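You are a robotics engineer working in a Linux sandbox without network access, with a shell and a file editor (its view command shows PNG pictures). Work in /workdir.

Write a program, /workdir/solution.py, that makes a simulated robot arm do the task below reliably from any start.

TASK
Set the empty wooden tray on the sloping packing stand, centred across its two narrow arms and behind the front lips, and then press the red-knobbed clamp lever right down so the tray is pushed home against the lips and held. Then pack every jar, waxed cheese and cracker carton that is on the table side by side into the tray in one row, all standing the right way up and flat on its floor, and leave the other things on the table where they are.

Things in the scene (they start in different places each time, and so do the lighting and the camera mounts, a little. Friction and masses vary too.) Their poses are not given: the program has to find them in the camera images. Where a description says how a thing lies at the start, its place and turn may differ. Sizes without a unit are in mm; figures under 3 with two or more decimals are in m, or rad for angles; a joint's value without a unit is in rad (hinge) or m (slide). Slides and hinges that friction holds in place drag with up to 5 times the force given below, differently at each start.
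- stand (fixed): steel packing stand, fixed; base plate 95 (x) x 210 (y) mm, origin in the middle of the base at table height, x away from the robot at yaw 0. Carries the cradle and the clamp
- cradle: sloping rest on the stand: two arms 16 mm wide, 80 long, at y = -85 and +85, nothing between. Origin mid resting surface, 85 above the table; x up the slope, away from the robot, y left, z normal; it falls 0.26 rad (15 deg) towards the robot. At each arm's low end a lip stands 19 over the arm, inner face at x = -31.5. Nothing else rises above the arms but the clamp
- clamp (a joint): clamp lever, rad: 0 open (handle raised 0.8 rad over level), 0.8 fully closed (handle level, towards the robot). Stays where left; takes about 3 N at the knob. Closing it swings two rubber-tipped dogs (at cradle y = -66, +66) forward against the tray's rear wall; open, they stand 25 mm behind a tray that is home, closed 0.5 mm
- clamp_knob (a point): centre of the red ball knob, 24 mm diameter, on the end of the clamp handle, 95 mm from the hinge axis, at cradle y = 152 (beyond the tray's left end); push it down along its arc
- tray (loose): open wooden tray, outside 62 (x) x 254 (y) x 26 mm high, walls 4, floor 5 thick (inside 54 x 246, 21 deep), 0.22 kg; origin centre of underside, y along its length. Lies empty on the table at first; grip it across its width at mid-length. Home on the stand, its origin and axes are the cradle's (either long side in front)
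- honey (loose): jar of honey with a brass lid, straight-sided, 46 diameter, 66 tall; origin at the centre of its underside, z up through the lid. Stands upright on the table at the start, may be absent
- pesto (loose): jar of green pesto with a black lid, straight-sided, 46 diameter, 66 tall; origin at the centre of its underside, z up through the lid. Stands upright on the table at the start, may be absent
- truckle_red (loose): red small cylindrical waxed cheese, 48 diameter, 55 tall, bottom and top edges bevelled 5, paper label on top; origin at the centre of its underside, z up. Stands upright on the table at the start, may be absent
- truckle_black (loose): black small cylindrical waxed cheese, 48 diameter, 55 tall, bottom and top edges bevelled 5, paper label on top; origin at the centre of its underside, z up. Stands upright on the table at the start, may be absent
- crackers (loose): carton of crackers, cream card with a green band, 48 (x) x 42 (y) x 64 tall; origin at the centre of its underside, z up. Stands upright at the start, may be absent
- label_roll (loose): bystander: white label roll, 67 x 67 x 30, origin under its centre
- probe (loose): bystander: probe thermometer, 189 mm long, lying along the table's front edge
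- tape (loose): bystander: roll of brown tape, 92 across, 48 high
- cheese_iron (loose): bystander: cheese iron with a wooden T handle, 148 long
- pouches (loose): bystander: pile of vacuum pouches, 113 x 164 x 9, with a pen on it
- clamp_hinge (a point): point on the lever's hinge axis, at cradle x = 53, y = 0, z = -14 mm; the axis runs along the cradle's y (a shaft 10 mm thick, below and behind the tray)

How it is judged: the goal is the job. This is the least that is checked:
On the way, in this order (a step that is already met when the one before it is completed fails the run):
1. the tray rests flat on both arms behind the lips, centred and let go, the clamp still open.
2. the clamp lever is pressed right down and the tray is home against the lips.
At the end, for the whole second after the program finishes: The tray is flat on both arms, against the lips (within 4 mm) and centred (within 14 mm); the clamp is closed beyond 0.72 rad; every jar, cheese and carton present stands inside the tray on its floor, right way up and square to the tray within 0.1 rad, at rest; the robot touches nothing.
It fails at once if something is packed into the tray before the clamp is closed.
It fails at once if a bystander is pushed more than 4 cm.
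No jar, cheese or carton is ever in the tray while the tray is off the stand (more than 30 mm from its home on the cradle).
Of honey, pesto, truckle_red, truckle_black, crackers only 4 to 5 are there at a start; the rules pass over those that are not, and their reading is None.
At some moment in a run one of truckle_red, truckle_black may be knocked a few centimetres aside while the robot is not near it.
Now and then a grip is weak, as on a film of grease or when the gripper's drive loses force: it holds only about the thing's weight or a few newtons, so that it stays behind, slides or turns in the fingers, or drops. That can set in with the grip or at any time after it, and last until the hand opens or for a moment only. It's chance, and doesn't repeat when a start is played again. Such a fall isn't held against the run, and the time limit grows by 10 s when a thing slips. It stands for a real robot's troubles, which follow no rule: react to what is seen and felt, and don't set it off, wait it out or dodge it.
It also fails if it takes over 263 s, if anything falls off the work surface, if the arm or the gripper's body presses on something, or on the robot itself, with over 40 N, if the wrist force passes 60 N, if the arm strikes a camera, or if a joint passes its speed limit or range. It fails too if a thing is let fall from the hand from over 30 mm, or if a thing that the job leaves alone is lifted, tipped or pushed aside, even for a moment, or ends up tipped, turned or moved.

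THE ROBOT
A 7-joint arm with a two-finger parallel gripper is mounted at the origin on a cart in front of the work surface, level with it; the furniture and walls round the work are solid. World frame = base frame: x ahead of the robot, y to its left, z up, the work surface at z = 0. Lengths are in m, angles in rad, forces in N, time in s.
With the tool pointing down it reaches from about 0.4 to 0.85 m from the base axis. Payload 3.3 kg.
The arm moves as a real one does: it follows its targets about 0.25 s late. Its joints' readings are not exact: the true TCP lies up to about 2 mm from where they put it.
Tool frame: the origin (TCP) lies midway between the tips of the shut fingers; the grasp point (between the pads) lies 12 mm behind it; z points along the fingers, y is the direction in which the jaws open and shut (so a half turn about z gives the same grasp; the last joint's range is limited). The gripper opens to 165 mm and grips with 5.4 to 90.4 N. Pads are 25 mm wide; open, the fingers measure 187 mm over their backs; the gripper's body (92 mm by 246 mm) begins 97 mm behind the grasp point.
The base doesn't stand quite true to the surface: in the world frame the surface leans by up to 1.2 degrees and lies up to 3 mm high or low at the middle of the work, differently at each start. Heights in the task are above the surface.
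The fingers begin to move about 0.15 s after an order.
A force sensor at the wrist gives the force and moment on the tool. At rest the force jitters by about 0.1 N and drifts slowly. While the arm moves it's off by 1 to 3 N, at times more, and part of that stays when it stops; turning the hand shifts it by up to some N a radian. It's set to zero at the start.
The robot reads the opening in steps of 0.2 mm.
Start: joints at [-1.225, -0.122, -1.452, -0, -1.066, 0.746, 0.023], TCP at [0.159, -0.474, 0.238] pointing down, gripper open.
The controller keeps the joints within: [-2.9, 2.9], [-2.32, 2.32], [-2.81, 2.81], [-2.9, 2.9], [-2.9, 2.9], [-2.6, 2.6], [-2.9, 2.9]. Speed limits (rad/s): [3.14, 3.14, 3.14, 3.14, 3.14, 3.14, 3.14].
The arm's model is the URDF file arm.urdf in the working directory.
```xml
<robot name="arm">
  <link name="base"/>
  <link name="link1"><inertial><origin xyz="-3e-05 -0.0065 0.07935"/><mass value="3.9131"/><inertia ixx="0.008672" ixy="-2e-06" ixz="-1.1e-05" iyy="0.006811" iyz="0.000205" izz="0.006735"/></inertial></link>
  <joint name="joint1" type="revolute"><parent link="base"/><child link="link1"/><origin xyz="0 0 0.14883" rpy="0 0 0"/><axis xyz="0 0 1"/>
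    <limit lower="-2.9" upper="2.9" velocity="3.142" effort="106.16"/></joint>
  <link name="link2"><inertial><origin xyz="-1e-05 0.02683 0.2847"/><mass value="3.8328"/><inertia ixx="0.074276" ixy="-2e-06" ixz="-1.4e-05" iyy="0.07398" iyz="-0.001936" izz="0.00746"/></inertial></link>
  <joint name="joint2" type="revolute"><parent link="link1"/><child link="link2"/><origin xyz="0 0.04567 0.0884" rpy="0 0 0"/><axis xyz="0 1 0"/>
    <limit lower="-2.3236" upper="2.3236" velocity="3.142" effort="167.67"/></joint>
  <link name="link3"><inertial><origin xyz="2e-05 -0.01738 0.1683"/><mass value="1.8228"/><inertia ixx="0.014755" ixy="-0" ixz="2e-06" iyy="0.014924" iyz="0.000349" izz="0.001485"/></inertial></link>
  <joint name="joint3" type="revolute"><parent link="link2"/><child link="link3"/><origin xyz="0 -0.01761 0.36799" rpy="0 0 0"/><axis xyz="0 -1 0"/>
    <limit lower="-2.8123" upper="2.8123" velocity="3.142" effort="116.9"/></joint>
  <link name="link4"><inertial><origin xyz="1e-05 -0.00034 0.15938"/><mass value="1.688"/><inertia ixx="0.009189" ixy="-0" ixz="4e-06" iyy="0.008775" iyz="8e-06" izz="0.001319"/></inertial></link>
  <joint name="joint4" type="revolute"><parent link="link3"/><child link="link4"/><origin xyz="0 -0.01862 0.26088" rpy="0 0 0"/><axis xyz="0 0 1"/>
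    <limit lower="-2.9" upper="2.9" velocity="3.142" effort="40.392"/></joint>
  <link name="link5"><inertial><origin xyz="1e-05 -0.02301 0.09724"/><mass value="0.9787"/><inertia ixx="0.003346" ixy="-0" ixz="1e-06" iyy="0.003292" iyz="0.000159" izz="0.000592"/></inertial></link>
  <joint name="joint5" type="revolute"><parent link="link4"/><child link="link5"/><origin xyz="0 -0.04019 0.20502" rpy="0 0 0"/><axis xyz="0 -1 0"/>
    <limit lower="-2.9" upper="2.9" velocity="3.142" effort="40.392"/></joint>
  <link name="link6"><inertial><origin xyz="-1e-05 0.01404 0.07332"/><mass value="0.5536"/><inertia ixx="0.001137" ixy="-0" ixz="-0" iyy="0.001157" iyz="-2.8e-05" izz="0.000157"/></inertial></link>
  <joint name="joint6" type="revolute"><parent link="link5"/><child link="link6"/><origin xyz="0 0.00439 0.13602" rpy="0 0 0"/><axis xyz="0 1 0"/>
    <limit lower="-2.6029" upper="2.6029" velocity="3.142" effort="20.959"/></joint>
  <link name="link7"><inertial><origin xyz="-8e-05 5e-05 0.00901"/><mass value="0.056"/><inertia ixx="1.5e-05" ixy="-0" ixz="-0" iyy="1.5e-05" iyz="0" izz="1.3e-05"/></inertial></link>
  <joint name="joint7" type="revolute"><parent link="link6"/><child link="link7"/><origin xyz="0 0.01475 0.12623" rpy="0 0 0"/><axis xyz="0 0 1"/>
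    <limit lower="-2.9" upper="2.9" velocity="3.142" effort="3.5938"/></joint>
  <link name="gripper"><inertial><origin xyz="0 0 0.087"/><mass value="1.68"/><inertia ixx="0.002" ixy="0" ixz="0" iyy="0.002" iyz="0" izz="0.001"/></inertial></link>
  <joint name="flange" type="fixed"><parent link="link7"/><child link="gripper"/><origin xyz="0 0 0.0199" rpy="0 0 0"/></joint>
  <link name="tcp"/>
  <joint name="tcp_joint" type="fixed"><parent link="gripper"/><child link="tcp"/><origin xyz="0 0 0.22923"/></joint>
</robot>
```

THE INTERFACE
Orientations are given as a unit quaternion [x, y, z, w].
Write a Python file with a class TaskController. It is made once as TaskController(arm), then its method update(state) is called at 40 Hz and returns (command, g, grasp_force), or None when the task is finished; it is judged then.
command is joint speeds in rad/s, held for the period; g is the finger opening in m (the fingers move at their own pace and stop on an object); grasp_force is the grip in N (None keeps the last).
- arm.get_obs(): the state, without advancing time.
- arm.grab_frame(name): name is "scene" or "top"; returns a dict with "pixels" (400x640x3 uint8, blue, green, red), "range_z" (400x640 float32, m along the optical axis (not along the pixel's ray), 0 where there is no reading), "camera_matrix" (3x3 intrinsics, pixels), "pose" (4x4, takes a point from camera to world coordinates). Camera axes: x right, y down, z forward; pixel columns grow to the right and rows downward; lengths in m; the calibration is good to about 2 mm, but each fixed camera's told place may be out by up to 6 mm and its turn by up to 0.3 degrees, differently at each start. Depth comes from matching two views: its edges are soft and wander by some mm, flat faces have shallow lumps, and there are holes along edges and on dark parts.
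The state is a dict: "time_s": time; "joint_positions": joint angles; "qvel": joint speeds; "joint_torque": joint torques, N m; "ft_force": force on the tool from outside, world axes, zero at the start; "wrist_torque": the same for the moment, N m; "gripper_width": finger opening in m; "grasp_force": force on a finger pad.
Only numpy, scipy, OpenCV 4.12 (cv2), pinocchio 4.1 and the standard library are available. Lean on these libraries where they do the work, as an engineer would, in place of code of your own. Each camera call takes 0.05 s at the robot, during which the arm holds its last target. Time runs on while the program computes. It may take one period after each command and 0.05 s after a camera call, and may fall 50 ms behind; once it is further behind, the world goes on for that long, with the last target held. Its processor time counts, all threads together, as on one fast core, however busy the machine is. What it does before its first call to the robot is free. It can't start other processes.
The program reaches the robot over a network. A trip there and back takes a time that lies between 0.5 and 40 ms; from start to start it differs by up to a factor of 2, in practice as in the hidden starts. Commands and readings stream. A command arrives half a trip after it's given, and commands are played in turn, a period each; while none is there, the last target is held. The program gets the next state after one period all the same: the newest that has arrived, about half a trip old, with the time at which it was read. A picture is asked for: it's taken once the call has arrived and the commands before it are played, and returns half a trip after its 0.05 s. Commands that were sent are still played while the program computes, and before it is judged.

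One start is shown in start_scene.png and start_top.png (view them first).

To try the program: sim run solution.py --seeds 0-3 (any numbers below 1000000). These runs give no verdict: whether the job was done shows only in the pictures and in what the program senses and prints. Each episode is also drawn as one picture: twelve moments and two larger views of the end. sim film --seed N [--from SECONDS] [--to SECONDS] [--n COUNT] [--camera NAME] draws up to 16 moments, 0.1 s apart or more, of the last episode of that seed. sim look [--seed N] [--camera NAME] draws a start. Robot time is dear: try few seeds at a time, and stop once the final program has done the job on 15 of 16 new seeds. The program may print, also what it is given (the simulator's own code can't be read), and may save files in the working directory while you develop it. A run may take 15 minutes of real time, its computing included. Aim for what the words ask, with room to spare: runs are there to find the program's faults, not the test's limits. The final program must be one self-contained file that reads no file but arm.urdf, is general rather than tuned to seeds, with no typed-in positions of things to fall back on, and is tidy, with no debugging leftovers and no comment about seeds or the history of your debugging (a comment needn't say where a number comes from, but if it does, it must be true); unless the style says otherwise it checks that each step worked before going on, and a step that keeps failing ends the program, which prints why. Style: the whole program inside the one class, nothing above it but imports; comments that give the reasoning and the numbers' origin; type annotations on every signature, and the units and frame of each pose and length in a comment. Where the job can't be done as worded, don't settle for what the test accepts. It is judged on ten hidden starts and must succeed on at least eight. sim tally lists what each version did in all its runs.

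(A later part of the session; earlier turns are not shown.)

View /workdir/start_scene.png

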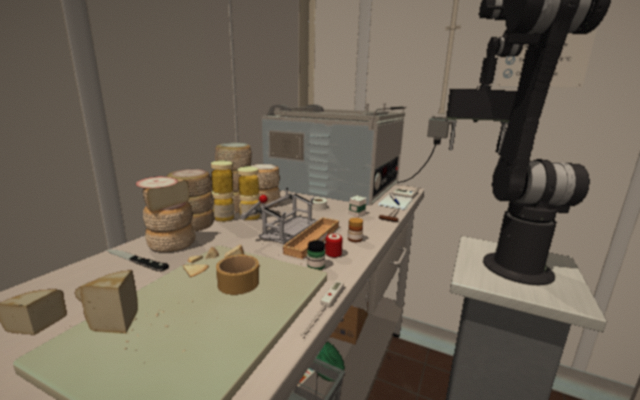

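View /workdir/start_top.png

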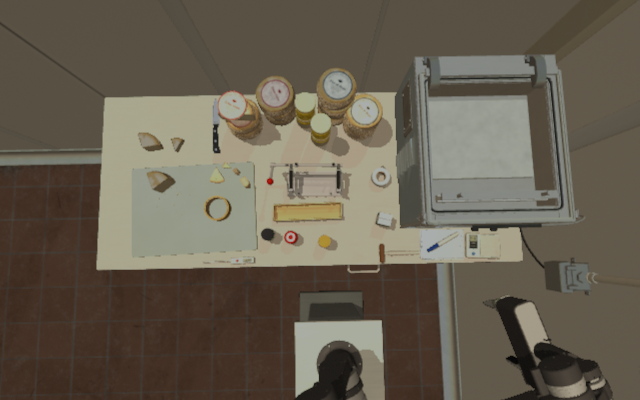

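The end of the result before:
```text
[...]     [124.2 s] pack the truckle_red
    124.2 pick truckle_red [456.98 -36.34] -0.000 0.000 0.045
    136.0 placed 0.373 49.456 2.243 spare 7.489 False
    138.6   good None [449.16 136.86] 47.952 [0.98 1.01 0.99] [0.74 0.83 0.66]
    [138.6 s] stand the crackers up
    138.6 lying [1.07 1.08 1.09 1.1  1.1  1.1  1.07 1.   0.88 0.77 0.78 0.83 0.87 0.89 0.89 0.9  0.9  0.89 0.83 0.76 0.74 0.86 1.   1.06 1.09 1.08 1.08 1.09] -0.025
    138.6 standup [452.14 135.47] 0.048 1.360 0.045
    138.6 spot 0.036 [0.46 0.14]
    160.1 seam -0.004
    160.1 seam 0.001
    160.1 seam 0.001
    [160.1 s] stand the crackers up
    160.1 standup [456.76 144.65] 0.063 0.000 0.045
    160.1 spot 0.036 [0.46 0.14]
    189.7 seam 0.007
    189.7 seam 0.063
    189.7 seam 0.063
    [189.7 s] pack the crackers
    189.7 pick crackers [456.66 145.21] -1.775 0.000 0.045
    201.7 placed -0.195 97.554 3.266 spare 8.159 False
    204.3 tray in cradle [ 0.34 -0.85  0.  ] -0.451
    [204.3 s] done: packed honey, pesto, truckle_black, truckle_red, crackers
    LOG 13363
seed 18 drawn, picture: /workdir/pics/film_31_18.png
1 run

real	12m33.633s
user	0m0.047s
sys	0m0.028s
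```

```bash
cd /workdir; cp solution.py data/solution_dbg.py; python3 - <<'E'
s=open('solution.py').read()
s=s[:s.index("\n    def _dbg(")]
s=''.join(l for l in s.splitlines(True) if '_dbg(' not in l)
open('solution.py','w').write(s)
E
awk 'length>100{print FILENAME":"FNR": "length}' solution.py; sed -n 1,520p solution.py
```

```bash
cd /workdir; sed -n '521,$p' solution.py
```

```text
solution.py:359: 101
solution.py:367: 101
solution.py:522: 102
solution.py:545: 102
solution.py:684: 103
solution.py:818: 105
solution.py:973: 106
solution.py:994: 104
from __future__ import annotations

from collections import Counter
from itertools import product
from typing import Any, Generator, Iterable, NamedTuple

import cv2
import numpy as np
import pinocchio as pin
from scipy.optimize import least_squares


class TaskController:
    """Sets the tray on the stand, closes the clamp and packs the goods in a row.

    Units are m, rad, N and s throughout; a pose is a 4x4 matrix. Frames:
      world   the robot's base; used only for kinematics and the force sensor.
      table   z = 0 on the work surface, x and y nearly the world's. Every pose
              and point is in this frame unless its comment names another.
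      cradle, tray, thing, tool   as in the task description.

    The job is one generator, `_job`, which yields a joint target per period.
    """

    class Failure(Exception):
        """A step cannot be done or keeps failing; ends the program."""

    class Slipped(Exception):
        """The thing being carried has left the fingers."""

    class View(NamedTuple):
        colour: np.ndarray  # BGR image in which the bare table reads (1, 1, 1)
        xyz: np.ndarray  # each pixel's point, m, table frame; NaN in holes
        eye: np.ndarray  # camera pose, table frame
        matrix: np.ndarray  # intrinsics, pixels

    class Good(NamedTuple):
        name: str | None  # None for one that is not standing the right way up
        pose: np.ndarray  # on the table under its centre, table frame
        top: float  # height of its top over the table, m

    DT = 0.025  # s, the control period

    # Sizes from the task description, m. Goods: (across the tray, along it,
    # height). The carton goes in with its 42 mm side along the row, which
    # leaves 246 - 230 = 16 mm to spare when all five are there.
    GOODS = {
        "crackers": (0.048, 0.042, 0.064),
        "honey": (0.046, 0.046, 0.066),
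        "pesto": (0.046, 0.046, 0.066),
        "truckle_black": (0.048, 0.048, 0.055),
        "truckle_red": (0.048, 0.048, 0.055),
    }
    TRAY = (0.062, 0.254, 0.026)  # outside, tray frame
    TRAY_FLOOR = 0.005  # z of the floor's top, tray frame
    TRAY_END = 0.123  # y of an end wall's inner face, tray frame
    SLOPE = 0.26  # rad
    CRADLE_HEIGHT = 0.085  # above the table
    ARM_Y = 0.085  # cradle frame
    HINGE = np.array([0.053, 0.152, -0.014])  # cradle frame, at the handle's y
    HANDLE = 0.095
    KNOB_RADIUS = 0.012
    CLAMP_CLOSED = 0.8  # rad

    # The hand, m, tool frame. Its pale top plate lies at the URDF's flange; the
    # plate's width and the body's box (low and high corner; a bracket sticks
    # out towards -x) were measured in the camera images.
    PLATE_Z = -0.2292
    PLATE_HALF_WIDTH = 0.0255
    BODY = ((-0.063, -0.123, -0.230), (0.031, 0.123, -0.107))
    FINGER_THICKNESS = 0.011  # (187 - 165) / 2 mm
    PAD = 0.012  # from the grasp point to the TCP
    # Tool pose in a thing's frame: pointing down, jaws along x, bracket at +y.
    GRIP = np.array([[0.0, -1, 0, 0], [-1, 0, 0, 0], [0, 0, -1, 0], [0, 0, 0, 1]])
    # Fingertip height over the underside. Goods: 9 mm over the tray's rim once
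    # packed. Tray: just over the stand's base plate, which lies close beside it.
    GOOD_GRIP_Z = 0.030
    TRAY_GRIP_Z = 0.010
    ANY_YAW = np.arange(-1.5, 1.6, 0.15)  # rad; the jaws' ways to try on a round thing
    GRIP_FORCE = 35.0  # N; some 15 times the tray's weight
    PLAY = 0.018  # by how much the jaws open wider than a thing
    LOOK_X = 0.31  # TCP x while looking; the table's edge is at about 0.36
    TRAVEL_Z = 0.21  # TCP height; the knob and packed jars reach 0.165

    # Contact thresholds, N. The sensor is off by up to 3 N in motion.
    TOUCH = 4.0
    BUMP = 6.0
    TRIES = 5  # per step

    def __init__(self, arm: Any) -> None:
        self.arm = arm
        self.model = pin.buildModelFromUrdf("arm.urdf")
        self.data = self.model.createData()
        self.tcp_id = self.model.getFrameId("tcp")
        cv2.setNumThreads(1)
        self.state: dict[str, Any] = {}
        self.q: np.ndarray | None = None  # joint target, rad
        self.opening = 0.08  # finger target, m
        self.holding = False
        # The table frame in the world: as the top camera tells it, and where
        # the arm finds it. They differ by the camera's mounting error.
        self.table_told = np.eye(4)
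        self.table = np.eye(4)
        self.cradle = np.eye(4)
        self.tray = np.eye(4)
        self.lips_x: float | None = None  # cradle x, m, at which the tray met the lips
        self.packed: dict[str, float] = {}  # name -> y in the tray frame, m
        self.steps = self._job()

    def update(self, state: dict[str, Any]) -> tuple[np.ndarray, float, float] | None:
        self.state = state
        if self.q is None:
            self.q = np.array(state["joint_positions"])
        try:
            target = next(self.steps)
        except StopIteration:
            return None
        except self.Failure as failure:
            self._say(f"giving up: {failure}")
            return None
        # 2.5 rad/s is 80 % of the joints' speed limit.
        speeds = (target - self.q) / self.DT
        speeds /= max(1.0, np.abs(speeds).max() / 2.5)
        self.q = self.q + speeds * self.DT
        return speeds, self.opening, self.GRIP_FORCE

    def _say(self, text: str) -> None:
        print(f"[{self.state['time_s']:5.1f} s] {text}")

    # ------------------------------------------------------------------ the job

    def _job(self) -> Generator[np.ndarray, None, None]:
        self._find_table()
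        view = self._see()
        self.cradle = self._find_cradle(view)
        self.tray = self._find_tray(view)
        wanted = {good.name for good in self._find_goods(view) if good.name}
        # Draw in before swinging round, so that the hand stays over the cart
        # and away from the tall things on the table.
        start = self._target()[:3, 3]
        halfway = self._pose(yaw=np.arctan2(start[1], start[0]) / 2) @ self._look_pose()
        yield from self._move(halfway, self._look_pose())
        yield from self._calibrate()
        view = yield from self._mount_tray()
        view = yield from self._close_clamp(view)
        yield from self._pack_goods(view, wanted)
        self._say(f"done: packed {', '.join(self.packed)}")

    def _look_pose(self) -> np.ndarray:
        """Tool pose drawn back over the cart, from which the arm hides no work."""
        return self._pose(self.LOOK_X, 0.0, self.TRAVEL_Z, yaw=-np.pi / 2) @ self.GRIP

    def _look(self) -> Generator[np.ndarray, None, View]:
        """Backs the hand out along its fingers, draws back and takes a picture."""
        here = self._target()
        rise = max(0.0, self.TRAVEL_Z - here[2, 3])
        yield from self._move(here @ self._pose(z=-rise), self._look_pose())
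        yield from self._wait(0.2)
        return self._see()

    def _calibrate(self) -> Generator[np.ndarray, None, None]:
        """Shows the hand to the top camera to find the camera's mounting error.

        6 mm and 0.3 degrees at 1.4 m add up to 13 mm, while a good has 3 mm of
        play in the tray. The plate's centre line gives the error across it, so
        two turns of the hand give x and y. Both are off the pixel grid, so that
        the edges' staircases average out.
        """
        axes, errors = [], []
        for yaw in (-1.72, 0.15):
            goal = self._pose(*self.tray[:2, 3], 0.11, yaw=yaw) @ self.GRIP
            yield from self._move(goal)
            yield from self._settle()
            tool = self._measured()
            axes += [tool[:3, 0], tool[:3, 2]]
            errors += self._find_plate(self._see(), tool)
        error = np.linalg.lstsq(np.array(axes), np.array(errors), rcond=None)[0]
        self.table = self.table_told @ self._pose(*-error)

    # -------------------------------------------------------- the tray and clamp

    def _mount_tray(self) -> Generator[np.ndarray, None, View]:
        for attempt in range(self.TRIES):
            try:
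                yield from self._carry_tray()
            except self.Slipped:
                self._say("the tray slipped from the fingers")
            yield from self._release()
            view = yield from self._look()
            self.tray = self._find_tray(view)
            # The open dogs gather the tray from up to 25 mm behind its home.
            if not self._is_seated(self.tray, 0.018):
                self._say("the tray is not seated on the stand")
            elif self.lips_x is None and attempt < 2:
                self._say("the lips were not felt; setting the tray again")
            else:
                return view
        raise self.Failure("could not seat the tray on the stand")

    def _carry_tray(self) -> Generator[np.ndarray, None, None]:
        """Takes the tray from wherever it lies and sets it on the arms."""
        hold = self._hold(self.TRAY_GRIP_Z)

        def at(x: float, z: float) -> np.ndarray:
            """Tool pose with the tray at (x, 0, z) m in the cradle frame."""
            return self.cradle @ self._pose(x, 0.0, z) @ hold

        grasp = self.tray @ hold
        if not (yield from self._grasp(grasp, self.TRAY[0], 0.025)):
            return
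        # Rise over the goods, line up in front of the stand (the knob is only
        # 13 mm beyond the tray's end), and come down between lips and dogs.
        lifted = self._pose(z=max(0.13 - grasp[2, 3], 0.05)) @ grasp
        yield from self._move(lifted, at(-0.07, 0.07), at(0.010, 0.055), at(0.010, 0.028))
        yield from self._settle()
        yield from self._feel(at(0.010, -0.007), 0.025, self.TOUCH)
        height = self._between(self.cradle, self._measured())[2, 3] - self.TRAY_GRIP_Z
        if height > 0.005:
            return  # It has shifted in the fingers: let it settle, then look.
        # Feel for the lips with the tray just clear of the arms. It is centred
        # between the jaws, so this tells where the arm will find it when home.
        yield from self._move(at(0.007, height + 0.004))
        yield from self._wait(0.5)
        touched = yield from self._feel(at(-0.012, height + 0.004), 0.01, self.TOUCH)
        x = self._between(self.cradle, self._measured())[0, 3]
        self.lips_x = x if touched else None
        yield from self._move(at(x + 0.003, height + 0.003), at(x + 0.003, height + 0.0005))
        yield from self._wait(0.3)

    def _is_seated(self, tray: np.ndarray, behind: float) -> bool:
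        """Whether `tray` is flat on the arms, centred and at most `behind` m up."""
        seen = self._between(self.cradle, tray)
        x, y, z = seen[:3, 3]
        flat = abs(z) < 0.001 and seen[2, 2] > 0.9999
        # The cradle's thin arms give its x to some 4 mm, hence the allowance.
        return bool(flat and -0.008 < x < behind and abs(y) < 0.010 and abs(seen[1, 0]) < 0.08)

    def _close_clamp(self, view: View) -> Generator[np.ndarray, None, View]:
        for _ in range(self.TRIES):
            stopped = yield from self._press_knob(self._find_clamp_angle(view))
            view = yield from self._look()
            self.tray = self._find_tray(view)
            # The stop is felt to a millimetre; the camera only has to confirm
            # that it was the lever that went down.
            if stopped and self._find_clamp_angle(view) > 0.7 and self._is_seated(self.tray, 0.007):
                self._align_with_lips()
                return view
            self._say("the tray is not clamped home")
        raise self.Failure("could not clamp the tray home")

    def _press_knob(self, angle: float) -> Generator[np.ndarray, None, bool]:
        """Presses the lever down from `angle` rad; True if its stop was felt."""
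        def on_knob(lever: float, above: float = 0.0) -> np.ndarray:
            """Tool pose `above` m over the ball, which rolls on the fingertips."""
            ball = self._pose(*self._knob(self.cradle, lever), yaw=self._yaw(self.cradle))
            rolled = self.KNOB_RADIUS * (self.CLAMP_CLOSED / 2 - lever)
            tips = self._pose(rolled, 0.0, self.KNOB_RADIUS + above, yaw=-np.pi / 2)
            return ball @ tips @ self.GRIP

        self.opening = 0.0
        yield from self._move(self._overhead(on_knob(angle)), on_knob(angle, 0.012))
        yield from self._settle()
        rest = self._force()
        yield from self._move(on_knob(angle))
        # The hinge drags with up to 15 N, which takes 22 N from above at first
        # but only 15 N with the handle level, so 20 N there is the stop. The arm
        # gives 1 mm per 5 N, hence up to 0.13 rad (12 mm) of overtravel.
        while angle < self.CLAMP_CLOSED + 0.13:
            near_stop = angle > self.CLAMP_CLOSED - 0.05
            if (self._force() - rest)[2] > (20.0 if near_stop else 32.0):
                short = self._measured()[2, 3] - on_knob(self.CLAMP_CLOSED)[2, 3]
                return bool(short < 0.002)
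            angle += (0.1 if near_stop else 0.3) * self.DT
            yield self._solve(on_knob(angle))
        return False

    def _align_with_lips(self) -> None:
        """Trims the calibration so that the tray is seen where it was felt."""
        if self.lips_x is None:
            return
        seen = self._between(self.cradle, self.tray)
        # Held a little askew, it met one lip early; clamped, it has 1 mm of play.
        miss = self.lips_x - abs(seen[1, 0]) * self.ARM_Y + 0.0005 - seen[0, 3]
        if abs(miss) < 0.005:
            self.table = self.table @ self._pose(*miss * self.cradle[:3, 0])

    # ---------------------------------------------------------------- the goods

    def _pack_goods(self, view: View, wanted: set[str]) -> Generator[np.ndarray, None, None]:
        """Looks afresh before every pick, as things get knocked and dropped."""
        tries: Counter[str] = Counter()
        while True:
            stray = self._check_row(view, wanted)
            goods = self._find_goods(view)
            if len(goods) + len(self.packed) > len(wanted):  # one was missed at first
                wanted |= {good.name for good in goods if good.name}
            waiting = [name for name in self.GOODS if name in wanted - set(self.packed)]
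            if not waiting:
                break
            if tries["stand the crackers up"]:  # It may have ended up on its head.
                goods = [good._replace(name=None)
                         if good.name == "crackers" and self._seam(view, good.pose) < 0.025
                         else good for good in goods]
            standing = {good.name: good for good in goods if good.name in waiting}
            fallen = [good._replace(name=None) for good in goods if good.name not in waiting]
            name = next((n for n in waiting if n in standing), waiting[0])
            # Fallen goods come last, as standing them up takes a clear table.
            if stray is not None:
                what, step = "take a misplaced good out", self._take_out(view, stray)
            elif name in standing:
                what, step = f"pack the {name}", self._pack(view, standing[name], waiting)
            elif fallen:
                what, step = f"stand the {name} up", self._stand_up(view, fallen[0], name)
            else:
                raise self.Failure(f"cannot find the {name} any more")
            tries[what] += 1
            if tries[what] > self.TRIES:
                raise self.Failure(f"could not {what}")
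            self._say(what)
            try:
                yield from step
            except self.Slipped:
                self._say("it slipped from the fingers")
            yield from self._release()
            view = yield from self._look()
        if len(wanted) < 4:
            raise self.Failure(f"found only {len(wanted)} goods; there should be 4 or 5")
        if self._find_clamp_angle(view) < 0.7:
            raise self.Failure("the clamp has come open")
        if not self._is_seated(self._fit_tray(view, self.tray, 0.005), 0.007):
            raise self.Failure("the tray has shifted on the stand")

    def _check_row(self, view: View, wanted: set[str]) -> np.ndarray | None:
        """Keeps in `packed` only what is seen standing in its place in the row.

        Returns the middle of the top (m, tray frame) of anything else in the tray.
        """
        # Nothing but friction keeps the tray from being nudged along its length.
        # With an end hidden by goods, less than 3 mm is within the fit's noise.
        nudge = self._between(self.tray, self._fit_tray(view, self.tray, 0.005))[1, 3]
        nudge = nudge if abs(nudge) > 0.003 else 0.0
        self.tray = self.tray @ self._pose(y=nudge)
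        points = self._into(self.tray, view.xyz).reshape(-1, 3)
        x, y, z = points.T
        points = points[(np.abs(x) < 0.04) & (np.abs(y) < 0.135) & (z > 0.04) & (z < 0.15)]
        placed, self.packed = self.packed, {}
        for name, y in placed.items():
            found = self._find_packed(view, points, name, y - nudge)
            if found is not None:
                self.packed[name] = found
        # One that dropped in short of its place may leave the rest too little room.
        needed = sum(self.GOODS[name][1] for name in wanted - set(self.packed))
        while self.packed and needed and self._row_end() + needed > self.TRAY_END - 0.004:
            needed += self.GOODS[self.packed.popitem()[0]][1]
        for name, y in self.packed.items():
            points = points[np.abs(points[:, 1] - y) > self.GOODS[name][1] / 2 + 0.004]
        if len(points) < 60:  # A good covers about 140 pixels.
            return None
        points = points[points[:, 1] > np.percentile(points[:, 1], 97) - 0.05]  # the last of several
        return np.r_[np.median(points[:, :2], axis=0), np.percentile(points[:, 2], 80)]

    def _row_end(self) -> float:
        """y, m, tray frame, up to which the tray is filled."""
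        return max((y + self.GOODS[name][1] / 2 for name, y in self.packed.items()),
                   default=-self.TRAY_END)

    def _pack(self, view: View, good: Good, waiting: list[str]) -> Generator[np.ndarray, None, None]:
        """Puts `good` next in the row, which grows from the tray's right end."""
        across, along, height = self.GOODS[good.name]
        yaws = [self._yaw(good.pose)] if good.name == "crackers" else self.ANY_YAW
        pose, hold, room = self._choose_grip(
            view, good, yaws, (0.0, -0.15), self.GOOD_GRIP_Z, across)
        if room < 0.003:
            yield from self._shift(view, good)
            return
        depth = height - self.GOOD_GRIP_Z + 0.008
        if not (yield from self._grasp(pose @ hold, across, depth, slack=0.009)):
            return
        if abs(self.state["gripper_width"] - across) > 0.003:
            self._say("it is not held squarely; setting it down to grip it afresh")
            yield from self._set_down(self._open_spot(view, good.pose, -0.3), hold)
            return

        # Go in up to 8 mm clear of the neighbour and then close up, which saves
        # 11 mm of the spare length for the last good. All are y in the tray frame.
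        edge = self._row_end()
        spare = self.TRAY_END - edge - sum(self.GOODS[name][1] for name in waiting)
        entry = edge + along / 2 + min(0.008, (self.TRAY_END - edge - along) / 2)
        slot = edge + along / 2 + np.clip((spare - 0.011) / len(waiting), 0.0, 0.004)
        if len(waiting) == 1 and spare < 0.03:
            slot = entry

        def at(y: float, z: float) -> np.ndarray:
            """Tool pose with the good at `y` m in the tray, `z` m over its floor."""
            return self.tray @ self._pose(0.0, y, self.TRAY_FLOOR + z) @ hold

        # Lift it just over the other goods and climb on the way. Come down plumb
        # as far as the rim, so that a good that drops falls into the tray, and
        # from there square to the floor.
        mouth = at(entry, 0.026)
        yield from self._move(
            pose @ self._pose(z=0.1) @ hold, self._overhead(self._pose(-0.07) @ mouth),
            self._overhead(mouth), self._pose(z=0.018) @ mouth)
        yield from self._settle()
        blocked = ((yield from self._feel(mouth, 0.04, self.BUMP))
                   or (yield from self._feel(at(entry, 0.004), 0.04, self.BUMP)))
        if not blocked:
            yield from self._move(at(slot, 0.003))
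            yield from self._wait(0.15)
            yield from self._feel(at(slot, -0.005), 0.012, self.TOUCH)
        _, y, z = self._between(self.tray, self._measured() @ np.linalg.inv(hold))[:3, 3]
        # The rim stops even a bevelled cheese 16 mm up. Anything well below that
        # is the floor, met early by a good that has slid down in the fingers.
        if z - self.TRAY_FLOOR < 0.011:
            self.packed[good.name] = y
            return
        self._say("it does not go in; setting it down to grip it afresh")
        yield from self._move(at(entry, 0.06))
        yield from self._set_down(self._open_spot(view, good.pose), hold)

    def _shift(self, view: View, good: Good) -> Generator[np.ndarray, None, None]:
        """Moves a good that cannot be gripped squarely into the open, held anyhow."""
        width = 0.064 if good.name else 0.078  # m; the carton's diagonals
        pose, hold, room = self._choose_grip(
            view, good, self.ANY_YAW, (0.0, -0.15, -0.4, 0.4), max(0.014, good.top - 0.034), width)
        if room < 0.0:
            raise self.Failure("there is no room for the hand round one of the goods")
        if (yield from self._grasp(pose @ hold, width, 0.045, slack=width - 0.038)):
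            # Turn a carton so that it ends up with the jaws' way along y, which
            # keeps the hand's long body clear of the stand.
            turn = self._yaw(pose) - self._yaw(good.pose) - np.pi / 2
            yaw = self._jaw_yaw(turn) if good.name == "crackers" else -np.pi / 2
            yield from self._set_down(self._open_spot(view, good.pose, yaw), hold)

    def _take_out(self, view: View, top: np.ndarray) -> Generator[np.ndarray, None, None]:
        """Returns the thing with its top at `top` (m, tray frame) to the table."""
        tips = max(self.TRAY[2] + 0.003, top[2] - 0.034)  # z, tray frame
        grasp = self.tray @ self._pose(*top[:2]) @ self._hold(tips)
        if (yield from self._grasp(grasp, 0.066, 0.045, slack=0.028)):
            yield from self._move(grasp @ self._pose(z=-0.04))
            yield from self._set_down(self._open_spot(view), self._hold(self.GOOD_GRIP_Z))

    def _stand_up(self, view: View, good: Good, name: str) -> Generator[np.ndarray, None, None]:
        """Rights a good that lies on its side (one quarter turn) or head (two).

        It is first laid in the open, along y. Gripped with the hand leaning 45
        degrees one way and put down leaning 45 degrees the other, it turns by 90.
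        """
        lying = good.top < 0.0505  # 42 to 48 mm on its side, 55 mm or more on end
        heading = 0.0  # direction of its top end, rad
        if lying:
            good, heading = self._fit_lying(view, good, name)
        yaws = [heading + np.pi / 2] if lying else self.ANY_YAW
        pose, hold, room = self._choose_grip(view, good, yaws, (0.0,), 0.012, 0.048)
        # Close to the stand it may be up on the base plate, which falsifies `top`.
        if room < 0.003 or self._into(self.cradle, good.pose[:3, 3])[0] > -0.1:
            yield from self._shift(view, good)
            return
        leans = (-np.pi / 4, np.pi / 4)  # towards +y, towards -y
        # A little askew, lest the carton's thin seam hide between two pixel rows.
        spot = self._open_spot(view, good.pose, -0.2, leans)
        if not (yield from self._grasp(pose @ hold, 0.048, good.top, slack=0.009)):
            return
        yield from self._set_down(spot, hold)
        first, last = leans if np.sin(heading - self._yaw(pose)) > 0 else leans[::-1]
        for _ in range(1 if lying else 2):
            yield from self._release()
            # A grasp point 27 mm up leaves 9 mm under the leaning fingers' corner;
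            # at 60 mm the good's 41 mm half diagonal swings clear of the table.
            yield from self._move(spot @ self._hold(0.015, first))
            yield from self._wait(0.4)
            if not (yield from self._close(0.048, 0.009)):
                break
            yield from self._move(spot @ self._hold(0.048, first), spot @ self._hold(0.048, last))
            yield from self._settle()
            yield from self._feel(spot @ self._hold(0.008, last), 0.025, self.TOUCH)
        yield from self._release()
        yield from self._move(self._pose(z=0.07) @ self._target(), spot @ self._hold(0.13))

    # ---------------------------------------------------------------- the hand

    def _hold(self, height: float, lean: float = 0.0) -> np.ndarray:
        """Tool pose in a thing's frame: tips `height` m up, then tipped by `lean`
        rad about the line through the pads."""
        pads = self._pose(z=height + self.PAD, roll=lean)
        return pads @ self._pose(z=-self.PAD) @ self.GRIP

    @staticmethod
    def _jaw_yaw(yaw: float) -> float:
        """The one of `yaw` + k pi that keeps the last joint well within range."""
        return (yaw + 2.5) % np.pi - 2.5

    def _choose_grip(self, view: View, good: Good, yaws: Iterable[float], leans: Iterable[float],
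                     height: float, width: float) -> tuple[np.ndarray, np.ndarray, float]:
        """The plainest grip that has 12 mm of room, or else the roomiest.

        `height` (of the tips) and `width` are in m. Returns the good's pose with
        x along the jaws, the tool pose in that frame, and the room in m.
        """
        points = self._obstacles(view, good.pose)
        options = []
        for yaw, lean in product(map(self._jaw_yaw, yaws), leans):
            pose, hold = self._pose(*good.pose[:3, 3], yaw=yaw), self._hold(height, lean)
            room = self._room(points, pose @ hold, width + self.PLAY)
            merit = min(room, 0.012) - 0.002 * abs(yaw) - 0.005 * abs(lean)
            options.append((merit, pose, hold, room))
        return max(options, key=lambda option: option[0])[1:]

    def _open_spot(self, view: View, moved: np.ndarray | None = None, yaw: float = -np.pi / 2,
                   leans: Iterable[float] = (0.0,)) -> np.ndarray:
        """A pose at `yaw` on bare table before the stand, roomy at each of `leans`.

        `moved` is the pose that the thing to be put there has in `view`.
        """
        points = self._obstacles(view, moved)
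        options = []
        # The grid (m from the cradle) spans the ground that tray and goods vacate.
        for dx, dy in product(np.arange(-0.22, -0.11, 0.02), np.arange(-0.12, 0.21, 0.02)):
            spot = self._pose(*self.cradle[:2, 3] + [dx, dy], yaw=yaw)
            free = np.linalg.norm(points[:, :2] - spot[:2, 3], axis=1).min() - 0.04
```

```text
            if free > 0:
                room = min(self._room(points, spot @ self._hold(0.015, lean), 0.08) for lean in leans)
                options.append((min(free, room), spot))
        room, spot = max(options, key=lambda option: option[0], default=(0.0, None))
        if room < 0.003:
            raise self.Failure("there is no free place on the table to set a good down")
        return spot

    def _obstacles(self, view: View, ignored: np.ndarray | None) -> np.ndarray:
        """Points on all that stands on the table, but the good at pose `ignored`."""
        x, y, z = np.moveaxis(view.xyz, 2, 0)
        # The hand, drawn back to look, reaches 63 mm ahead of its TCP.
        points = view.xyz[(z > 0.012) & (x > self.LOOK_X + 0.075) & (np.hypot(x, y) < 0.9)]
        if ignored is None:
            return points
        own = np.linalg.norm(points[:, :2] - ignored[:2, 3], axis=1) < 0.043
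        return points[~own | (points[:, 2] > 0.075)]

    def _room(self, points: np.ndarray, tool: np.ndarray, opening: float) -> float:
        """Least distance, m, from the hand at `tool` to the columns under `points`."""
        def distance(frame: np.ndarray, low: tuple, high: tuple) -> float:
            """To the box with corners `low` and `high`, m, in `frame`."""
            corners = self._outof(frame, np.array(list(product(*zip(low, high)))))
            least, most = corners.min(axis=0), corners.max(axis=0)
            near = points[np.all((points > least - 0.05) & (points < most + [0.05, 0.05, 2]), axis=1)]
            near = np.vstack([np.minimum(near, [np.inf, np.inf, z])
                              for z in np.linspace(least[2], most[2], 5)])
            local = self._into(frame, near)
            return float(np.maximum(low - local, local - high).max(axis=1).min(initial=0.05))

        # Joint 6 is 375 mm behind the TCP (URDF). In the camera images its motor
        # sticks out 100 mm to the arm's right, as high up as the vacuum packer.
        wrist = tool @ self._pose(z=-0.375)
        left = np.cross(wrist[:3, 3] * [1, 1, 0], tool[:3, 2])
        left /= np.linalg.norm(left)
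        wrist[:3, :3] = np.c_[np.cross(tool[:3, 2], left), left, -tool[:3, 2]]
        back = opening / 2 + self.FINGER_THICKNESS
        return min(distance(tool, (-0.014, -back, -0.107), (0.014, back, 0.0)),
                   distance(tool, *self.BODY) - 0.005,
                   distance(wrist, (-0.04, -0.105, -0.04), (0.04, 0.04, 0.04)) - 0.005)

    def _grasp(self, tool: np.ndarray, width: float, depth: float,
               slack: float = 0.003) -> Generator[np.ndarray, None, bool]:
        """Grips a thing `width` +- `slack` m wide at `tool`, feeling the last `depth` m."""
        self.opening = width + self.PLAY
        ready = tool @ self._pose(z=-depth)
        here = self._target()
        above = self._pose(z=max(0.0, here[2, 3] - ready[2, 3])) @ ready
        # Turn the hand early on: its room is only known as it will stand.
        turned = self._pose(*0.6 * (here - above)[:3, 3]) @ above
        yield from self._move(turned, above, ready)
        yield from self._settle()
        if (yield from self._feel(tool, 0.045, self.BUMP)):
            self._say("the fingers met something on the way down")
            return False
        return (yield from self._close(width, slack))

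    def _close(self, width: float, slack: float) -> Generator[np.ndarray, None, bool]:
        """Shuts the jaws; True if they firmly hold `width` +- `slack` m."""
        self.opening = 0.0
        yield from self._wait(0.7)  # 0.15 s to start, the rest to square the thing up
        found, force = self.state["gripper_width"], self.state["grasp_force"]
        self.holding = abs(found - width) < slack and force > self.GRIP_FORCE / 2
        if not self.holding:
            self._say(f"poor grip: {found * 1e3:.0f} mm wide, {force:.0f} N")
        return self.holding

    def _set_down(self, spot: np.ndarray, hold: np.ndarray) -> Generator[np.ndarray, None, None]:
        """Lowers the good in hand at `spot` until it meets the table.

        `hold` is the tool pose in its frame, but it may hang 35 mm lower by now.
        """
        yield from self._move(self._overhead(self._target()), self._overhead(spot @ hold),
                              spot @ self._pose(z=0.035) @ hold)
        yield from self._settle()
        yield from self._feel(spot @ self._pose(z=0.007 - hold[2, 3]) @ hold, 0.025, self.TOUCH)

    def _release(self) -> Generator[np.ndarray, None, None]:
        """Opens shut jaws just enough to come away without brushing a neighbour."""
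        self.holding = False
        if self.opening == 0.0:
            self.opening = self.state["gripper_width"] + self.PLAY
            yield from self._wait(0.5)

    # ------------------------------------------------------------------- motion

    def _forward(self, q: np.ndarray) -> np.ndarray:
        """Tool pose, table frame, at joint angles `q`."""
        pin.framesForwardKinematics(self.model, self.data, q)
        return self._between(self.table, self.data.oMf[self.tcp_id].homogeneous)

    def _target(self) -> np.ndarray:
        return self._forward(self.q)

    def _measured(self) -> np.ndarray:
        return self._forward(np.asarray(self.state["joint_positions"]))

    def _force(self) -> np.ndarray:
        """Force on the tool, N, table axes."""
        return np.asarray(self.state["ft_force"]) @ self.table[:3, :3]

    def _overhead(self, tool: np.ndarray) -> np.ndarray:
        """`tool` moved straight up to the travelling height."""
        return self._pose(z=max(0.0, self.TRAVEL_Z - tool[2, 3])) @ tool

    def _solve(self, tool: np.ndarray) -> np.ndarray:
        """Joint angles for a `tool` pose close to the present target.

        The seventh equation spends the spare joint on sharing the wrist's bend
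        between joints 5 and 6 as at the start (0.746 / 1.066 = 0.7).
        """
        if self.holding and self.state["gripper_width"] < 0.03:
            raise self.Slipped
        goal = self.table @ tool  # world frame
        share = np.array([0, 0, 0, 0, 0.7, 1, 0])
        q = self.q.copy()
        for _ in range(3):
            pin.framesForwardKinematics(self.model, self.data, q)
            now = self.data.oMf[self.tcp_id]
            error = np.r_[goal[:3, 3] - now.translation,
                          pin.log3(goal[:3, :3] @ now.rotation.T), -0.02 * share @ q]
            jacobian = pin.computeFrameJacobian(
                self.model, self.data, q, self.tcp_id, pin.LOCAL_WORLD_ALIGNED)
            q += np.linalg.lstsq(np.vstack([jacobian, share]), error, rcond=1e-3)[0]
        if np.any(np.abs(q) > self.model.upperPositionLimit - 0.03):
            raise self.Failure("a pose lies beyond the joints' range")
        return q

    def _wait(self, seconds: float) -> Generator[np.ndarray, None, None]:
        for _ in range(round(seconds / self.DT)):
            yield self.q

    def _settle(self) -> Generator[np.ndarray, None, None]:
        """Waits twice the arm's lag, then counts on from where it really stands."""
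        yield from self._wait(0.55)
        self.q = np.array(self.state["joint_positions"])

    def _move(self, *poses: np.ndarray) -> Generator[np.ndarray, None, None]:
        """Runs the tool through `poses` on straight minimum-jerk legs.

        Each leg starts while the last is still slowing, which rounds the corner.
        """
        pace = 0.7 if self.holding else 1.0
        start = last = self._target()
        legs, end, previous = [], 0.0, 0.0
        for pose in poses:
            shift = pose[:3, 3] - last[:3, 3]
            turn = pin.log3(pose[:3, :3] @ last[:3, :3].T)
            length, angle = np.linalg.norm(shift), np.linalg.norm(turn)
            # Peaks at full pace: 1.5 m/s^2 and 1.9 rad/s.
            duration = max(0.2, 2.0 * np.sqrt(length), angle, np.sqrt(angle)) / pace
            begin = end - 0.4 * min(duration, previous)
            legs.append((begin, duration, shift, turn))
            last, end, previous = pose, begin + duration, duration
        for time in np.arange(self.DT, end + self.DT, self.DT):
            pose = start.copy()
            for begin, duration, shift, turn in legs:
                u = np.clip((time - begin) / duration, 0.0, 1.0)
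                done = u ** 3 * (10 - 15 * u + 6 * u * u)
                pose[:3, 3] += done * shift
                pose[:3, :3] = pin.exp3(done * turn) @ pose[:3, :3]
            yield self._solve(pose)

    def _feel(self, goal: np.ndarray, speed: float, limit: float) -> Generator[np.ndarray, None, bool]:
        """Goes straight to `goal` at `speed` m/s; True if `limit` N stopped it."""
        rest = self._force()
        way = goal[:3, 3] - self._target()[:3, 3]
        left = np.linalg.norm(way)
        way /= left
        lag = 0.35  # s to keep feeling after the target has arrived
        while lag > 0:
            change = self._force() - rest
            if -change @ way > limit or np.linalg.norm(change) > 3 * limit:
                # The target runs ahead of the arm: call it back at once.
                yield self._solve(self._measured())
                return True
            left = max(0.0, left - min(speed, 0.012 + 3.0 * left) * self.DT)
            lag -= self.DT * (left == 0.0)
            yield self._solve(self._pose(*-left * way) @ goal)
        return False

    # --------------------------------------------------------------- perception

    def _see(self) -> View:
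        """The top camera's view; three frames thin the depth's noise and holes."""
        frames = [self.arm.grab_frame("top") for _ in range(3)]
        ranges = np.array([frame["range_z"] for frame in frames])
        hits = (ranges > 0).sum(axis=0)
        depth = np.where(hits > 0, ranges.sum(axis=0) / np.maximum(hits, 1), np.nan)
        matrix = np.asarray(frames[0]["camera_matrix"])
        eye = self._between(self.table_told, frames[0]["pose"])
        rows, columns = np.indices(depth.shape)
        rays = np.dstack([columns, rows, np.ones_like(rows)]) @ np.linalg.inv(matrix).T
        xyz = self._outof(eye, rays * depth[..., None])
        # Dividing by the table's colour takes out the light's strength and tint.
        colour = frames[-1]["pixels"].astype(np.float32)
        bare = self._in_reach(xyz) & (np.abs(xyz[..., 2]) < 0.012)
        return self.View(colour / np.median(colour[bare], axis=0), xyz, eye, matrix)

    @staticmethod
    def _in_reach(xyz: np.ndarray) -> np.ndarray:
        """Which points lie within 45 degrees of ahead, in or just short of reach."""
        x, y = xyz[..., 0], xyz[..., 1]
        return (x > 0.33) & (x > np.abs(y)) & (np.hypot(x, y) < 0.85)

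    def _find_table(self) -> None:
        xyz = self._see().xyz  # still in the world frame
        ahead = np.abs(xyz[..., 1]) < 0.45 * xyz[..., 0]
        points = xyz[self._in_reach(xyz) & ahead & (np.abs(xyz[..., 2]) < 0.025)]
        self.table = self.table_told = self._fit_plane(points[::3])

    def _fit_plane(self, points: np.ndarray) -> np.ndarray:
        """Pose, over the origin, of the plane through most of `points`."""
        design = np.c_[points[:, :2], np.ones(len(points))]
        a, b, c = least_squares(
            lambda p: design @ p - points[:, 2], [0, 0, np.median(points[:, 2])],
            loss="cauchy", f_scale=0.002).x  # 2 mm is the depth's noise
        return self._pose(z=c, pitch=-np.arctan(a), roll=np.arctan(b / np.hypot(1, a)))

    def _knob(self, cradle: np.ndarray, angle: float) -> np.ndarray:
        """The knob's centre with the lever at `angle`."""
        raised = self.CLAMP_CLOSED - angle + self.SLOPE  # over the cradle's plane
        handle = self.HANDLE * np.array([-np.cos(raised), 0, np.sin(raised)])
        return self._outof(cradle, self.HINGE + handle)

    def _red_spots(self, view: View) -> list[tuple[np.ndarray, float]]:
        """Centre (pixels) and height of the top (m) of each knob-sized red patch."""
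        blue, green, red = cv2.split(view.colour)
        redness = np.maximum(red - np.maximum(green, blue), 0)
        spots = []
        for patch in self._patches((red > 1.7 * green) & (redness > 0.25), 12, 80):
            heights = view.xyz[patch & np.isfinite(view.xyz[..., 2])][:, 2]
            if len(heights):
                # Weighing in the blurred rim puts the centre within a pixel's fraction.
                rim = cv2.dilate(patch.astype(np.uint8), None)
                m = cv2.moments(rim * np.clip(redness / redness[patch].max() - 0.3, 0, 0.4))
                centre = np.array([m["m10"], m["m01"]]) / m["m00"]
                spots.append((centre, float(np.percentile(heights, 90))))
        return spots

    @staticmethod
    def _patches(mask: np.ndarray, least: int, most: int) -> list[np.ndarray]:
        """Masks of the connected patches of `least` to `most` pixels."""
        count, labels, stats, _ = cv2.connectedComponentsWithStats(mask.astype(np.uint8))
        return [labels == i for i in range(1, count)
                if least <= stats[i, cv2.CC_STAT_AREA] <= most]

    def _find_clamp_angle(self, view: View) -> float:
        """The lever's angle, rad, from the knob's place in the image and its height."""
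        angles = np.arange(0.0, self.CLAMP_CLOSED + 0.005, 0.01)
        arc = np.array([self._knob(self.cradle, angle) for angle in angles])
        for pixel, top in self._red_spots(view):
            # A pixel and 3 mm of depth are about equally sure.
            aside = np.linalg.norm(self._project(view, arc) - pixel, axis=1)
            misses = np.hypot(aside, (arc[:, 2] + self.KNOB_RADIUS - top) / 0.003)
            if aside.min() < 3:
                return float(angles[misses.argmin()])
        raise self.Failure("cannot find the clamp's knob")

    def _find_cradle(self, view: View) -> np.ndarray:
        """Swings arms and shaft about the raised knob until they match the depth."""
        level = self._pose(z=self.CRADLE_HEIGHT, pitch=-self.SLOPE)
        offset = self._knob(level, 0.05)  # The lever starts a little short of fully open.
        z = view.xyz[..., 2]
        points = view.xyz[self._in_reach(view.xyz) & (z > 0.07) & (z < 0.11)]
        best, cradle = 0.0, level
        for pixel, top in self._red_spots(view):
            if abs(top - offset[2] - self.KNOB_RADIUS) > 0.03:
                continue
            knob = self._hit(view, pixel, self._pose(z=offset[2]))
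            for yaw in np.arange(-0.8, 0.8, 0.01):
                pose = self._pose(*knob[:2], yaw=yaw) @ self._pose(*-offset[:2]) @ level
                x, y, _ = self._into(pose, points).T
                to_arm = np.hypot(np.maximum(np.abs(x) - 0.04, 0), np.abs(y) - self.ARM_Y)
                to_shaft = np.hypot(x - self.HINGE[0], np.maximum(np.abs(y) - self.HINGE[1], 0))
                score = np.exp(-(np.minimum(to_arm, to_shaft) / 0.008) ** 2).sum()
                if score > best:
                    best, cradle = score, pose
< truncated lines 279-300 >
...(view.xyz)]
            if len(floor) < 200:
                continue
            plane = self._fit_plane(floor) @ self._pose(z=-self.TRAY_FLOOR)
            # A tray that lies on the table or the arms takes their plane, which
            # is known better than the lumpy depth tells it. On a lip it is 19 mm up.
            underside = self._outof(plane, self._into(plane, floor) * [1, 1, 0])
            for support in (np.eye(4), self.cradle):
                heights = self._into(support, underside)[:, 2]
                if heights.min() > -0.009 and heights.max() < 0.005:
                    plane = support
            rim = plane @ self._pose(z=0.02)
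            flat = self._into(rim, self._hit(view, np.argwhere(patch)[:, ::-1], rim))
            (x, y), sides, degrees = cv2.minAreaRect(flat[:, :2].astype(np.float32))
            if abs(max(sides) - self.TRAY[1]) < 0.025 and abs(min(sides) - self.TRAY[0]) < 0.02:
                yaw = np.radians((degrees + 90 * (sides[0] > sides[1]) + 90) % 180 - 90)
                return self._fit_tray(view, plane @ self._pose(x, y, yaw=yaw), 0.005)
        raise self.Failure("cannot find the tray")

    def _fit_tray(self, view: View, pose: np.ndarray, reach: float) -> np.ndarray:
        """Refines the tray's `pose`, by up to `reach` m, on its outline."""
        # The bright table bleeds into the wood, which shows 3 mm small in the
        # images. Smoothing makes the fit share what misfit is left between the
        # two ends; clipping keeps red and brass goods from outshining the wood.
        wood = cv2.GaussianBlur(np.clip(self._woodness(view), 0.03, 0.2), (0, 0), 0.8)
        edge, normals = self._outline(self.TRAY[0] - 0.003, self.TRAY[1] - 0.003)
        # A wall that faces the camera is outlined by its foot, not its rim.
        facing = ((self._into(pose, view.eye[:3, 3]) - edge) * normals).sum(axis=1) > 0
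        edge[:, 2] = np.where(facing, 0.0, self.TRAY[2])
        return self._fit_edges(view, wood, pose, edge, normals, reach, 0.03)

    def _find_plate(self, view: View, tool: np.ndarray) -> list[float]:
        """How far the hand's plate shows from where it is: m along tool x and z."""
        x, y, z = self._into(tool, view.xyz).reshape(-1, 3).T
        near = (np.abs(x) < 0.045) & (np.abs(z - self.PLATE_Z) < 0.018)
        # The wrist hides one end of the plate; take the other.
        side = max((-1, 1), key=lambda s: np.sum(near & (np.abs(y - s * 0.08) < 0.025)))
        plate = near & (np.abs(y - side * 0.08) < 0.025)
        if plate.sum() < 100:
            raise self.Failure("the top camera does not show the hand")
        height = np.median(z[plate])
        pose = tool @ self._pose(x[plate].mean(), side * 0.08, height)
        edge, normals = self._outline(2 * self.PLATE_HALF_WIDTH, 0.05)
        sides = normals[:, 0] != 0
        pose = self._fit_edges(view, view.colour.mean(axis=2), pose,
                               edge[sides], normals[sides], 0.006, 0.0)
        return [self._between(tool, pose)[0, 3], height - self.PLATE_Z]

    def _find_goods(self, view: View) -> list[Good]:
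        """The goods on the table: solid lumps 36 to 78 mm high with bare table round them.

        The distance transform parts goods that touch and passes over rings and bars.
        """
        z = view.xyz[..., 2]
        x, y, _ = np.moveaxis(self._into(self.cradle, view.xyz), 2, 0)
        on_stand = (x > -0.045) & (x < 0.075) & (y > -0.135) & (y < 0.17)
        mask = self._in_reach(view.xyz) & ~on_stand & (z > 0.036) & (z < 0.078)
        mask = cv2.morphologyEx(mask.astype(np.uint8), cv2.MORPH_CLOSE, np.ones((3, 3)))
        pixel = (view.eye[2, 3] - 0.06) / view.matrix[0, 0]  # m, at the goods' tops
        radius = cv2.GaussianBlur(cv2.distanceTransform(mask, cv2.DIST_L2, 5) * pixel, (5, 5), 0)
        low = np.abs(z) < 0.078
        points, colours = view.xyz[low], view.colour[low]
        goods = []
        while radius.max() > 0.012:
            row, column = np.unravel_index(radius.argmax(), radius.shape)
            cv2.circle(radius, (int(column), int(row)), round(0.036 / pixel), 0, -1)
            centre = self._hit(view, np.array([column, row]), self._pose(z=0.055))[:2]
            for _ in range(2):
                distance = np.linalg.norm(points[:, :2] - centre, axis=1)
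                centre = points[(distance < 0.03) & (points[:, 2] > 0.036), :2].mean(axis=0)
            around = points[(distance > 0.04) & (distance < 0.055), 2]
            middle = distance < 0.014
            # The ring holds some 330 pixels, the middle 45.
            if np.sum(np.abs(around) < 0.012) < 90 or middle.sum() < 15:
                continue
            top = float(np.median(points[middle, 2]))
            rim = (distance > 0.017) & (distance < 0.022) & (points[:, 2] > 0.036)
            name = self._name_good(top, np.median(colours[middle], axis=0),
                                   np.percentile(colours[rim], 35, axis=0))
            pose = self._pose(*centre)
            if name:
                pose = self._fit_good(view, name, pose, np.pi / 2)
            # The carton's sides differ by under two pixels; its seam settles which is which.
            crosswise = pose @ self._pose(yaw=np.pi / 2)
            if name == "crackers" and self._seam(view, crosswise) > self._seam(view, pose) + 0.02:
                pose = self._fit_good(view, name, crosswise, 0.2)
            goods.append(self.Good(name, pose, top))
        return goods

    @staticmethod
    def _name_good(top: float, middle: np.ndarray, rim: np.ndarray) -> str | None:
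        """Which upright good has this top: its height, m, and BGR in middle and rim."""
        blue, green, red = middle
        if top > 0.050 and blue > 0.65 and rim[1] < 0.68 * green:  # a label in a ring of wax
            return "truckle_red" if rim[2] > 1.4 * rim[1] else "truckle_black"
        if not 0.055 < top < 0.073:
            return None
        if red > 1.4 * blue:  # brass, unless it is the jar's amber foot
            return "honey" if green > 0.68 * red else None
        if green < 0.72:  # black, unless it is the jar's green foot or a cheese's
            return "pesto" if green < 1.3 * red and top > 0.0595 else None
        return "crackers"

    def _fit_good(self, view: View, name: str, pose: np.ndarray, turn: float) -> np.ndarray:
        """Refines an upright good's `pose` on its top; a carton's by up to `turn` rad."""
        across, along, height = self.GOODS[name]
        if name == "crackers":
            edge, normals = self._outline(across, along)
            edge[:, 2] = height
            return self._fit_edges(view, view.colour, pose, edge, normals, 0.006, turn)
        angles = np.linspace(0, 2 * np.pi, 48, endpoint=False)
        normals = np.c_[np.cos(angles), np.sin(angles), np.zeros(48)]
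        if name.startswith("truckle"):
            # The label, 31 mm across in the images, is crisper than the bevel.
            image, edge = view.colour[..., 1].copy(), normals * 0.0155 + [0, 0, height]
        else:
            # The lid shows 44 mm across. Where the jar's side faces the camera,
            # the outline runs round its foot; the lid's edge is faint there.
            image, edge = view.colour, normals * 0.022
            facing = normals @ self._into(pose, view.eye[:3, 3]) > 0.022
            edge[:, 2] = np.where(facing, 0.0, height)
        return self._fit_edges(view, image, pose, edge, normals, 0.006, 0.0)

    def _seam(self, view: View, carton: np.ndarray) -> float:
        """By what share the top of a carton at that pose is darker along its x axis.

        The seam between the top flaps runs there and reads 0.05 to 0.09.
        """
        points = np.array([(x, y, self.GOODS["crackers"][2])
                           for y in (-0.009, -0.002, 0.0, 0.002, 0.009)
                           for x in np.linspace(-0.017, 0.017, 18)])
        lines = self._colours(view, self._outof(carton, points)).reshape(5, -1).mean(axis=1)
        return float(1 - lines[1:4].min() / lines[[0, 4]].mean())

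    def _colours(self, view: View, points: np.ndarray) -> np.ndarray:
        """BGR where each of `points` shows."""
        pixels = self._project(view, points).astype(np.float32)
        return cv2.remap(view.colour, pixels[None], None, cv2.INTER_LINEAR)[0]

    def _find_packed(self, view: View, points: np.ndarray, name: str, y: float) -> float | None:
        """Where along the tray a good put at `y` stands; None unless flat on the floor.

        `points` (those over the tray's rim), `y` and the result are in m, tray frame.
        """
        top = self.TRAY_FLOOR + self.GOODS[name][2]
        centre = np.array([0.0, y])
        for _ in range(3):
            distance = np.linalg.norm(points[:, :2] - centre, axis=1)
            high = (distance < 0.023) & (points[:, 2] > top - 0.012)
            if high.sum() < 60:  # of about 120 pixels
                return None
            centre = points[high, :2].mean(axis=0)
        face = points[np.linalg.norm(points[:, :2] - centre, axis=1) < 0.015] - [*centre, top]
        *slope, level = np.linalg.lstsq(np.c_[face[:, :2], np.ones(len(face))], face[:, 2], rcond=None)[0]
        pose = self._fit_good(view, name, self.tray @ self._pose(*centre, self.TRAY_FLOOR), 0.1)
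        # Caught on the 21 mm wall, a good stands high or leans over 0.45 rad. The
        # depth makes a level top read about 2 mm low and lean by up to 0.25.
        if not -0.009 < level < 0.004 or np.hypot(*slope) > 0.33:
            return None
        # Hand, depth and colour can each be some mm out, but seldom two at once.
        return float(np.median([y, centre[1], self._between(self.tray, pose)[1, 3]]))

    def _fit_lying(self, view: View, good: Good, name: str) -> tuple[Good, float]:
        """A good on its side, placed exactly, and the way its top end points, rad."""
        across, _, length = self.GOODS[name]
        local = self._into(good.pose, view.xyz)
        near = np.hypot(local[..., 0], local[..., 1]) < 0.042
        ridge = local[near & (local[..., 2] > good.top - 0.006)][:, :2]
        axis = np.linalg.eigh(np.cov(ridge.T))[1][:, 1]
        pose = good.pose @ self._pose(*ridge.mean(axis=0), yaw=np.arctan2(axis[1], axis[0]))
        edge, normals = self._outline(length, across)
        pose = self._fit_edges(view, view.colour, pose, edge + [0, 0, 0.035], normals, 0.005, 0.2)
        # A jar's pale label sits near its foot. Cheese and carton look the same
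        # both ways; a wrong guess shows once they are on end, and they are turned again.
        grid = np.array(list(product(np.linspace(-0.027, 0.027, 28), (-0.014, 0.0, 0.014), [good.top])))
        blue = self._colours(view, self._outof(pose, grid))[:, 0]
        paler_ahead = blue @ grid[:, 0] > 0
        heading = self._yaw(pose) + (np.pi if paler_ahead else 0.0)
        return good._replace(pose=self._pose(*pose[:2, 3])), heading

    @staticmethod
    def _outline(size_x: float, size_y: float) -> tuple[np.ndarray, np.ndarray]:
        """Points 3 mm apart round a centred rectangle, and their outward normals."""
        edge, normals = [], []
        for sign in (-1, 1):
            for y in np.linspace(-1, 1, round(size_y / 0.003)) * (size_y / 2 - 0.003):
                edge.append((sign * size_x / 2, y, 0.0))
                normals.append((sign, 0.0, 0.0))
            for x in np.linspace(-1, 1, round(size_x / 0.003)) * (size_x / 2 - 0.003):
                edge.append((x, sign * size_y / 2, 0.0))
                normals.append((0.0, sign, 0.0))
        return np.array(edge), np.array(normals)

    def _fit_edges(self, view: View, image: np.ndarray, pose: np.ndarray, edge: np.ndarray,
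                   normals: np.ndarray, reach: float, turn: float) -> np.ndarray:
        """Shifts `pose` up to `reach` m and `turn` rad in its plane onto an outline.

        `edge` and `normals` are in the pose's frame. A grey `image` has to be
        brighter inside; in a colour one any contrast counts. Unlike the depth's
        edges, these do not wander, so the fit is good to a fraction of a pixel.
        """
        probes = np.stack([edge - 0.0025 * normals, edge + 0.0025 * normals])
        turn_step = 0.0015 / np.linalg.norm(edge[:, :2], axis=1).max()
        for step in (0.001, 0.00025):
            offsets = np.arange(-reach, reach + step / 2, step)
            shifts = np.array([(x, y, 0.0) for x in offsets for y in offsets])
            results = []
            for yaw in np.linspace(-turn, turn, 2 * int(np.ceil(turn / turn_step)) + 1):
                local = self._outof(self._pose(yaw=yaw), probes)[:, None] + shifts[:, None]
                pixels = self._project(view, self._outof(pose, local)).astype(np.float32)
                inside, outside = (cv2.remap(image, p, None, cv2.INTER_CUBIC) for p in pixels)
                contrast = inside - outside
                if image.ndim == 3:
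                    contrast = np.sqrt(np.linalg.norm(contrast, axis=2))
                scores = contrast.mean(axis=1)
                results.append((scores.max(), yaw, scores.argmax()))
            _, yaw, index = max(results)
            pose = pose @ self._pose(*shifts[index], yaw=yaw)
            reach, turn, turn_step = 2 * step, min(turn, turn_step), turn_step / 6
        return pose

    # ----------------------------------------------------------------- geometry

    def _project(self, view: View, points: np.ndarray) -> np.ndarray:
        """Pixels (column, row) at which `points` show."""
        scaled = self._into(view.eye, points) @ view.matrix.T
        return scaled[..., :2] / scaled[..., 2:]

    def _hit(self, view: View, pixels: np.ndarray, plane: np.ndarray) -> np.ndarray:
        """Where the rays of `pixels` (column, row) meet the z = 0 of `plane`."""
        rays = np.insert(pixels, 2, 1, axis=-1) @ (view.eye[:3, :3] @ np.linalg.inv(view.matrix)).T
        lengths = (plane[:3, 3] - view.eye[:3, 3]) @ plane[:3, 2] / (rays @ plane[:3, 2])
        return view.eye[:3, 3] + rays * lengths[..., None]

    @staticmethod
    def _pose(x: float = 0.0, y: float = 0.0, z: float = 0.0, *,
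              roll: float = 0.0, pitch: float = 0.0, yaw: float = 0.0) -> np.ndarray:
        rotation = pin.rpy.rpyToMatrix(float(roll), float(pitch), float(yaw))
        return pin.SE3(rotation, np.array([x, y, z], dtype=float)).homogeneous

    @staticmethod
    def _yaw(pose: np.ndarray) -> float:
        return float(np.arctan2(pose[1, 0], pose[0, 0]))

    @staticmethod
    def _between(frame: np.ndarray, pose: np.ndarray) -> np.ndarray:
        """`pose` as seen from `frame`."""
        return np.linalg.solve(frame, pose)

    @staticmethod
    def _into(frame: np.ndarray, points: np.ndarray) -> np.ndarray:
        return (points - frame[:3, 3]) @ frame[:3, :3]

    @staticmethod
    def _outof(frame: np.ndarray, points: np.ndarray) -> np.ndarray:
        return points @ frame[:3, :3].T + frame[:3, 3]
```

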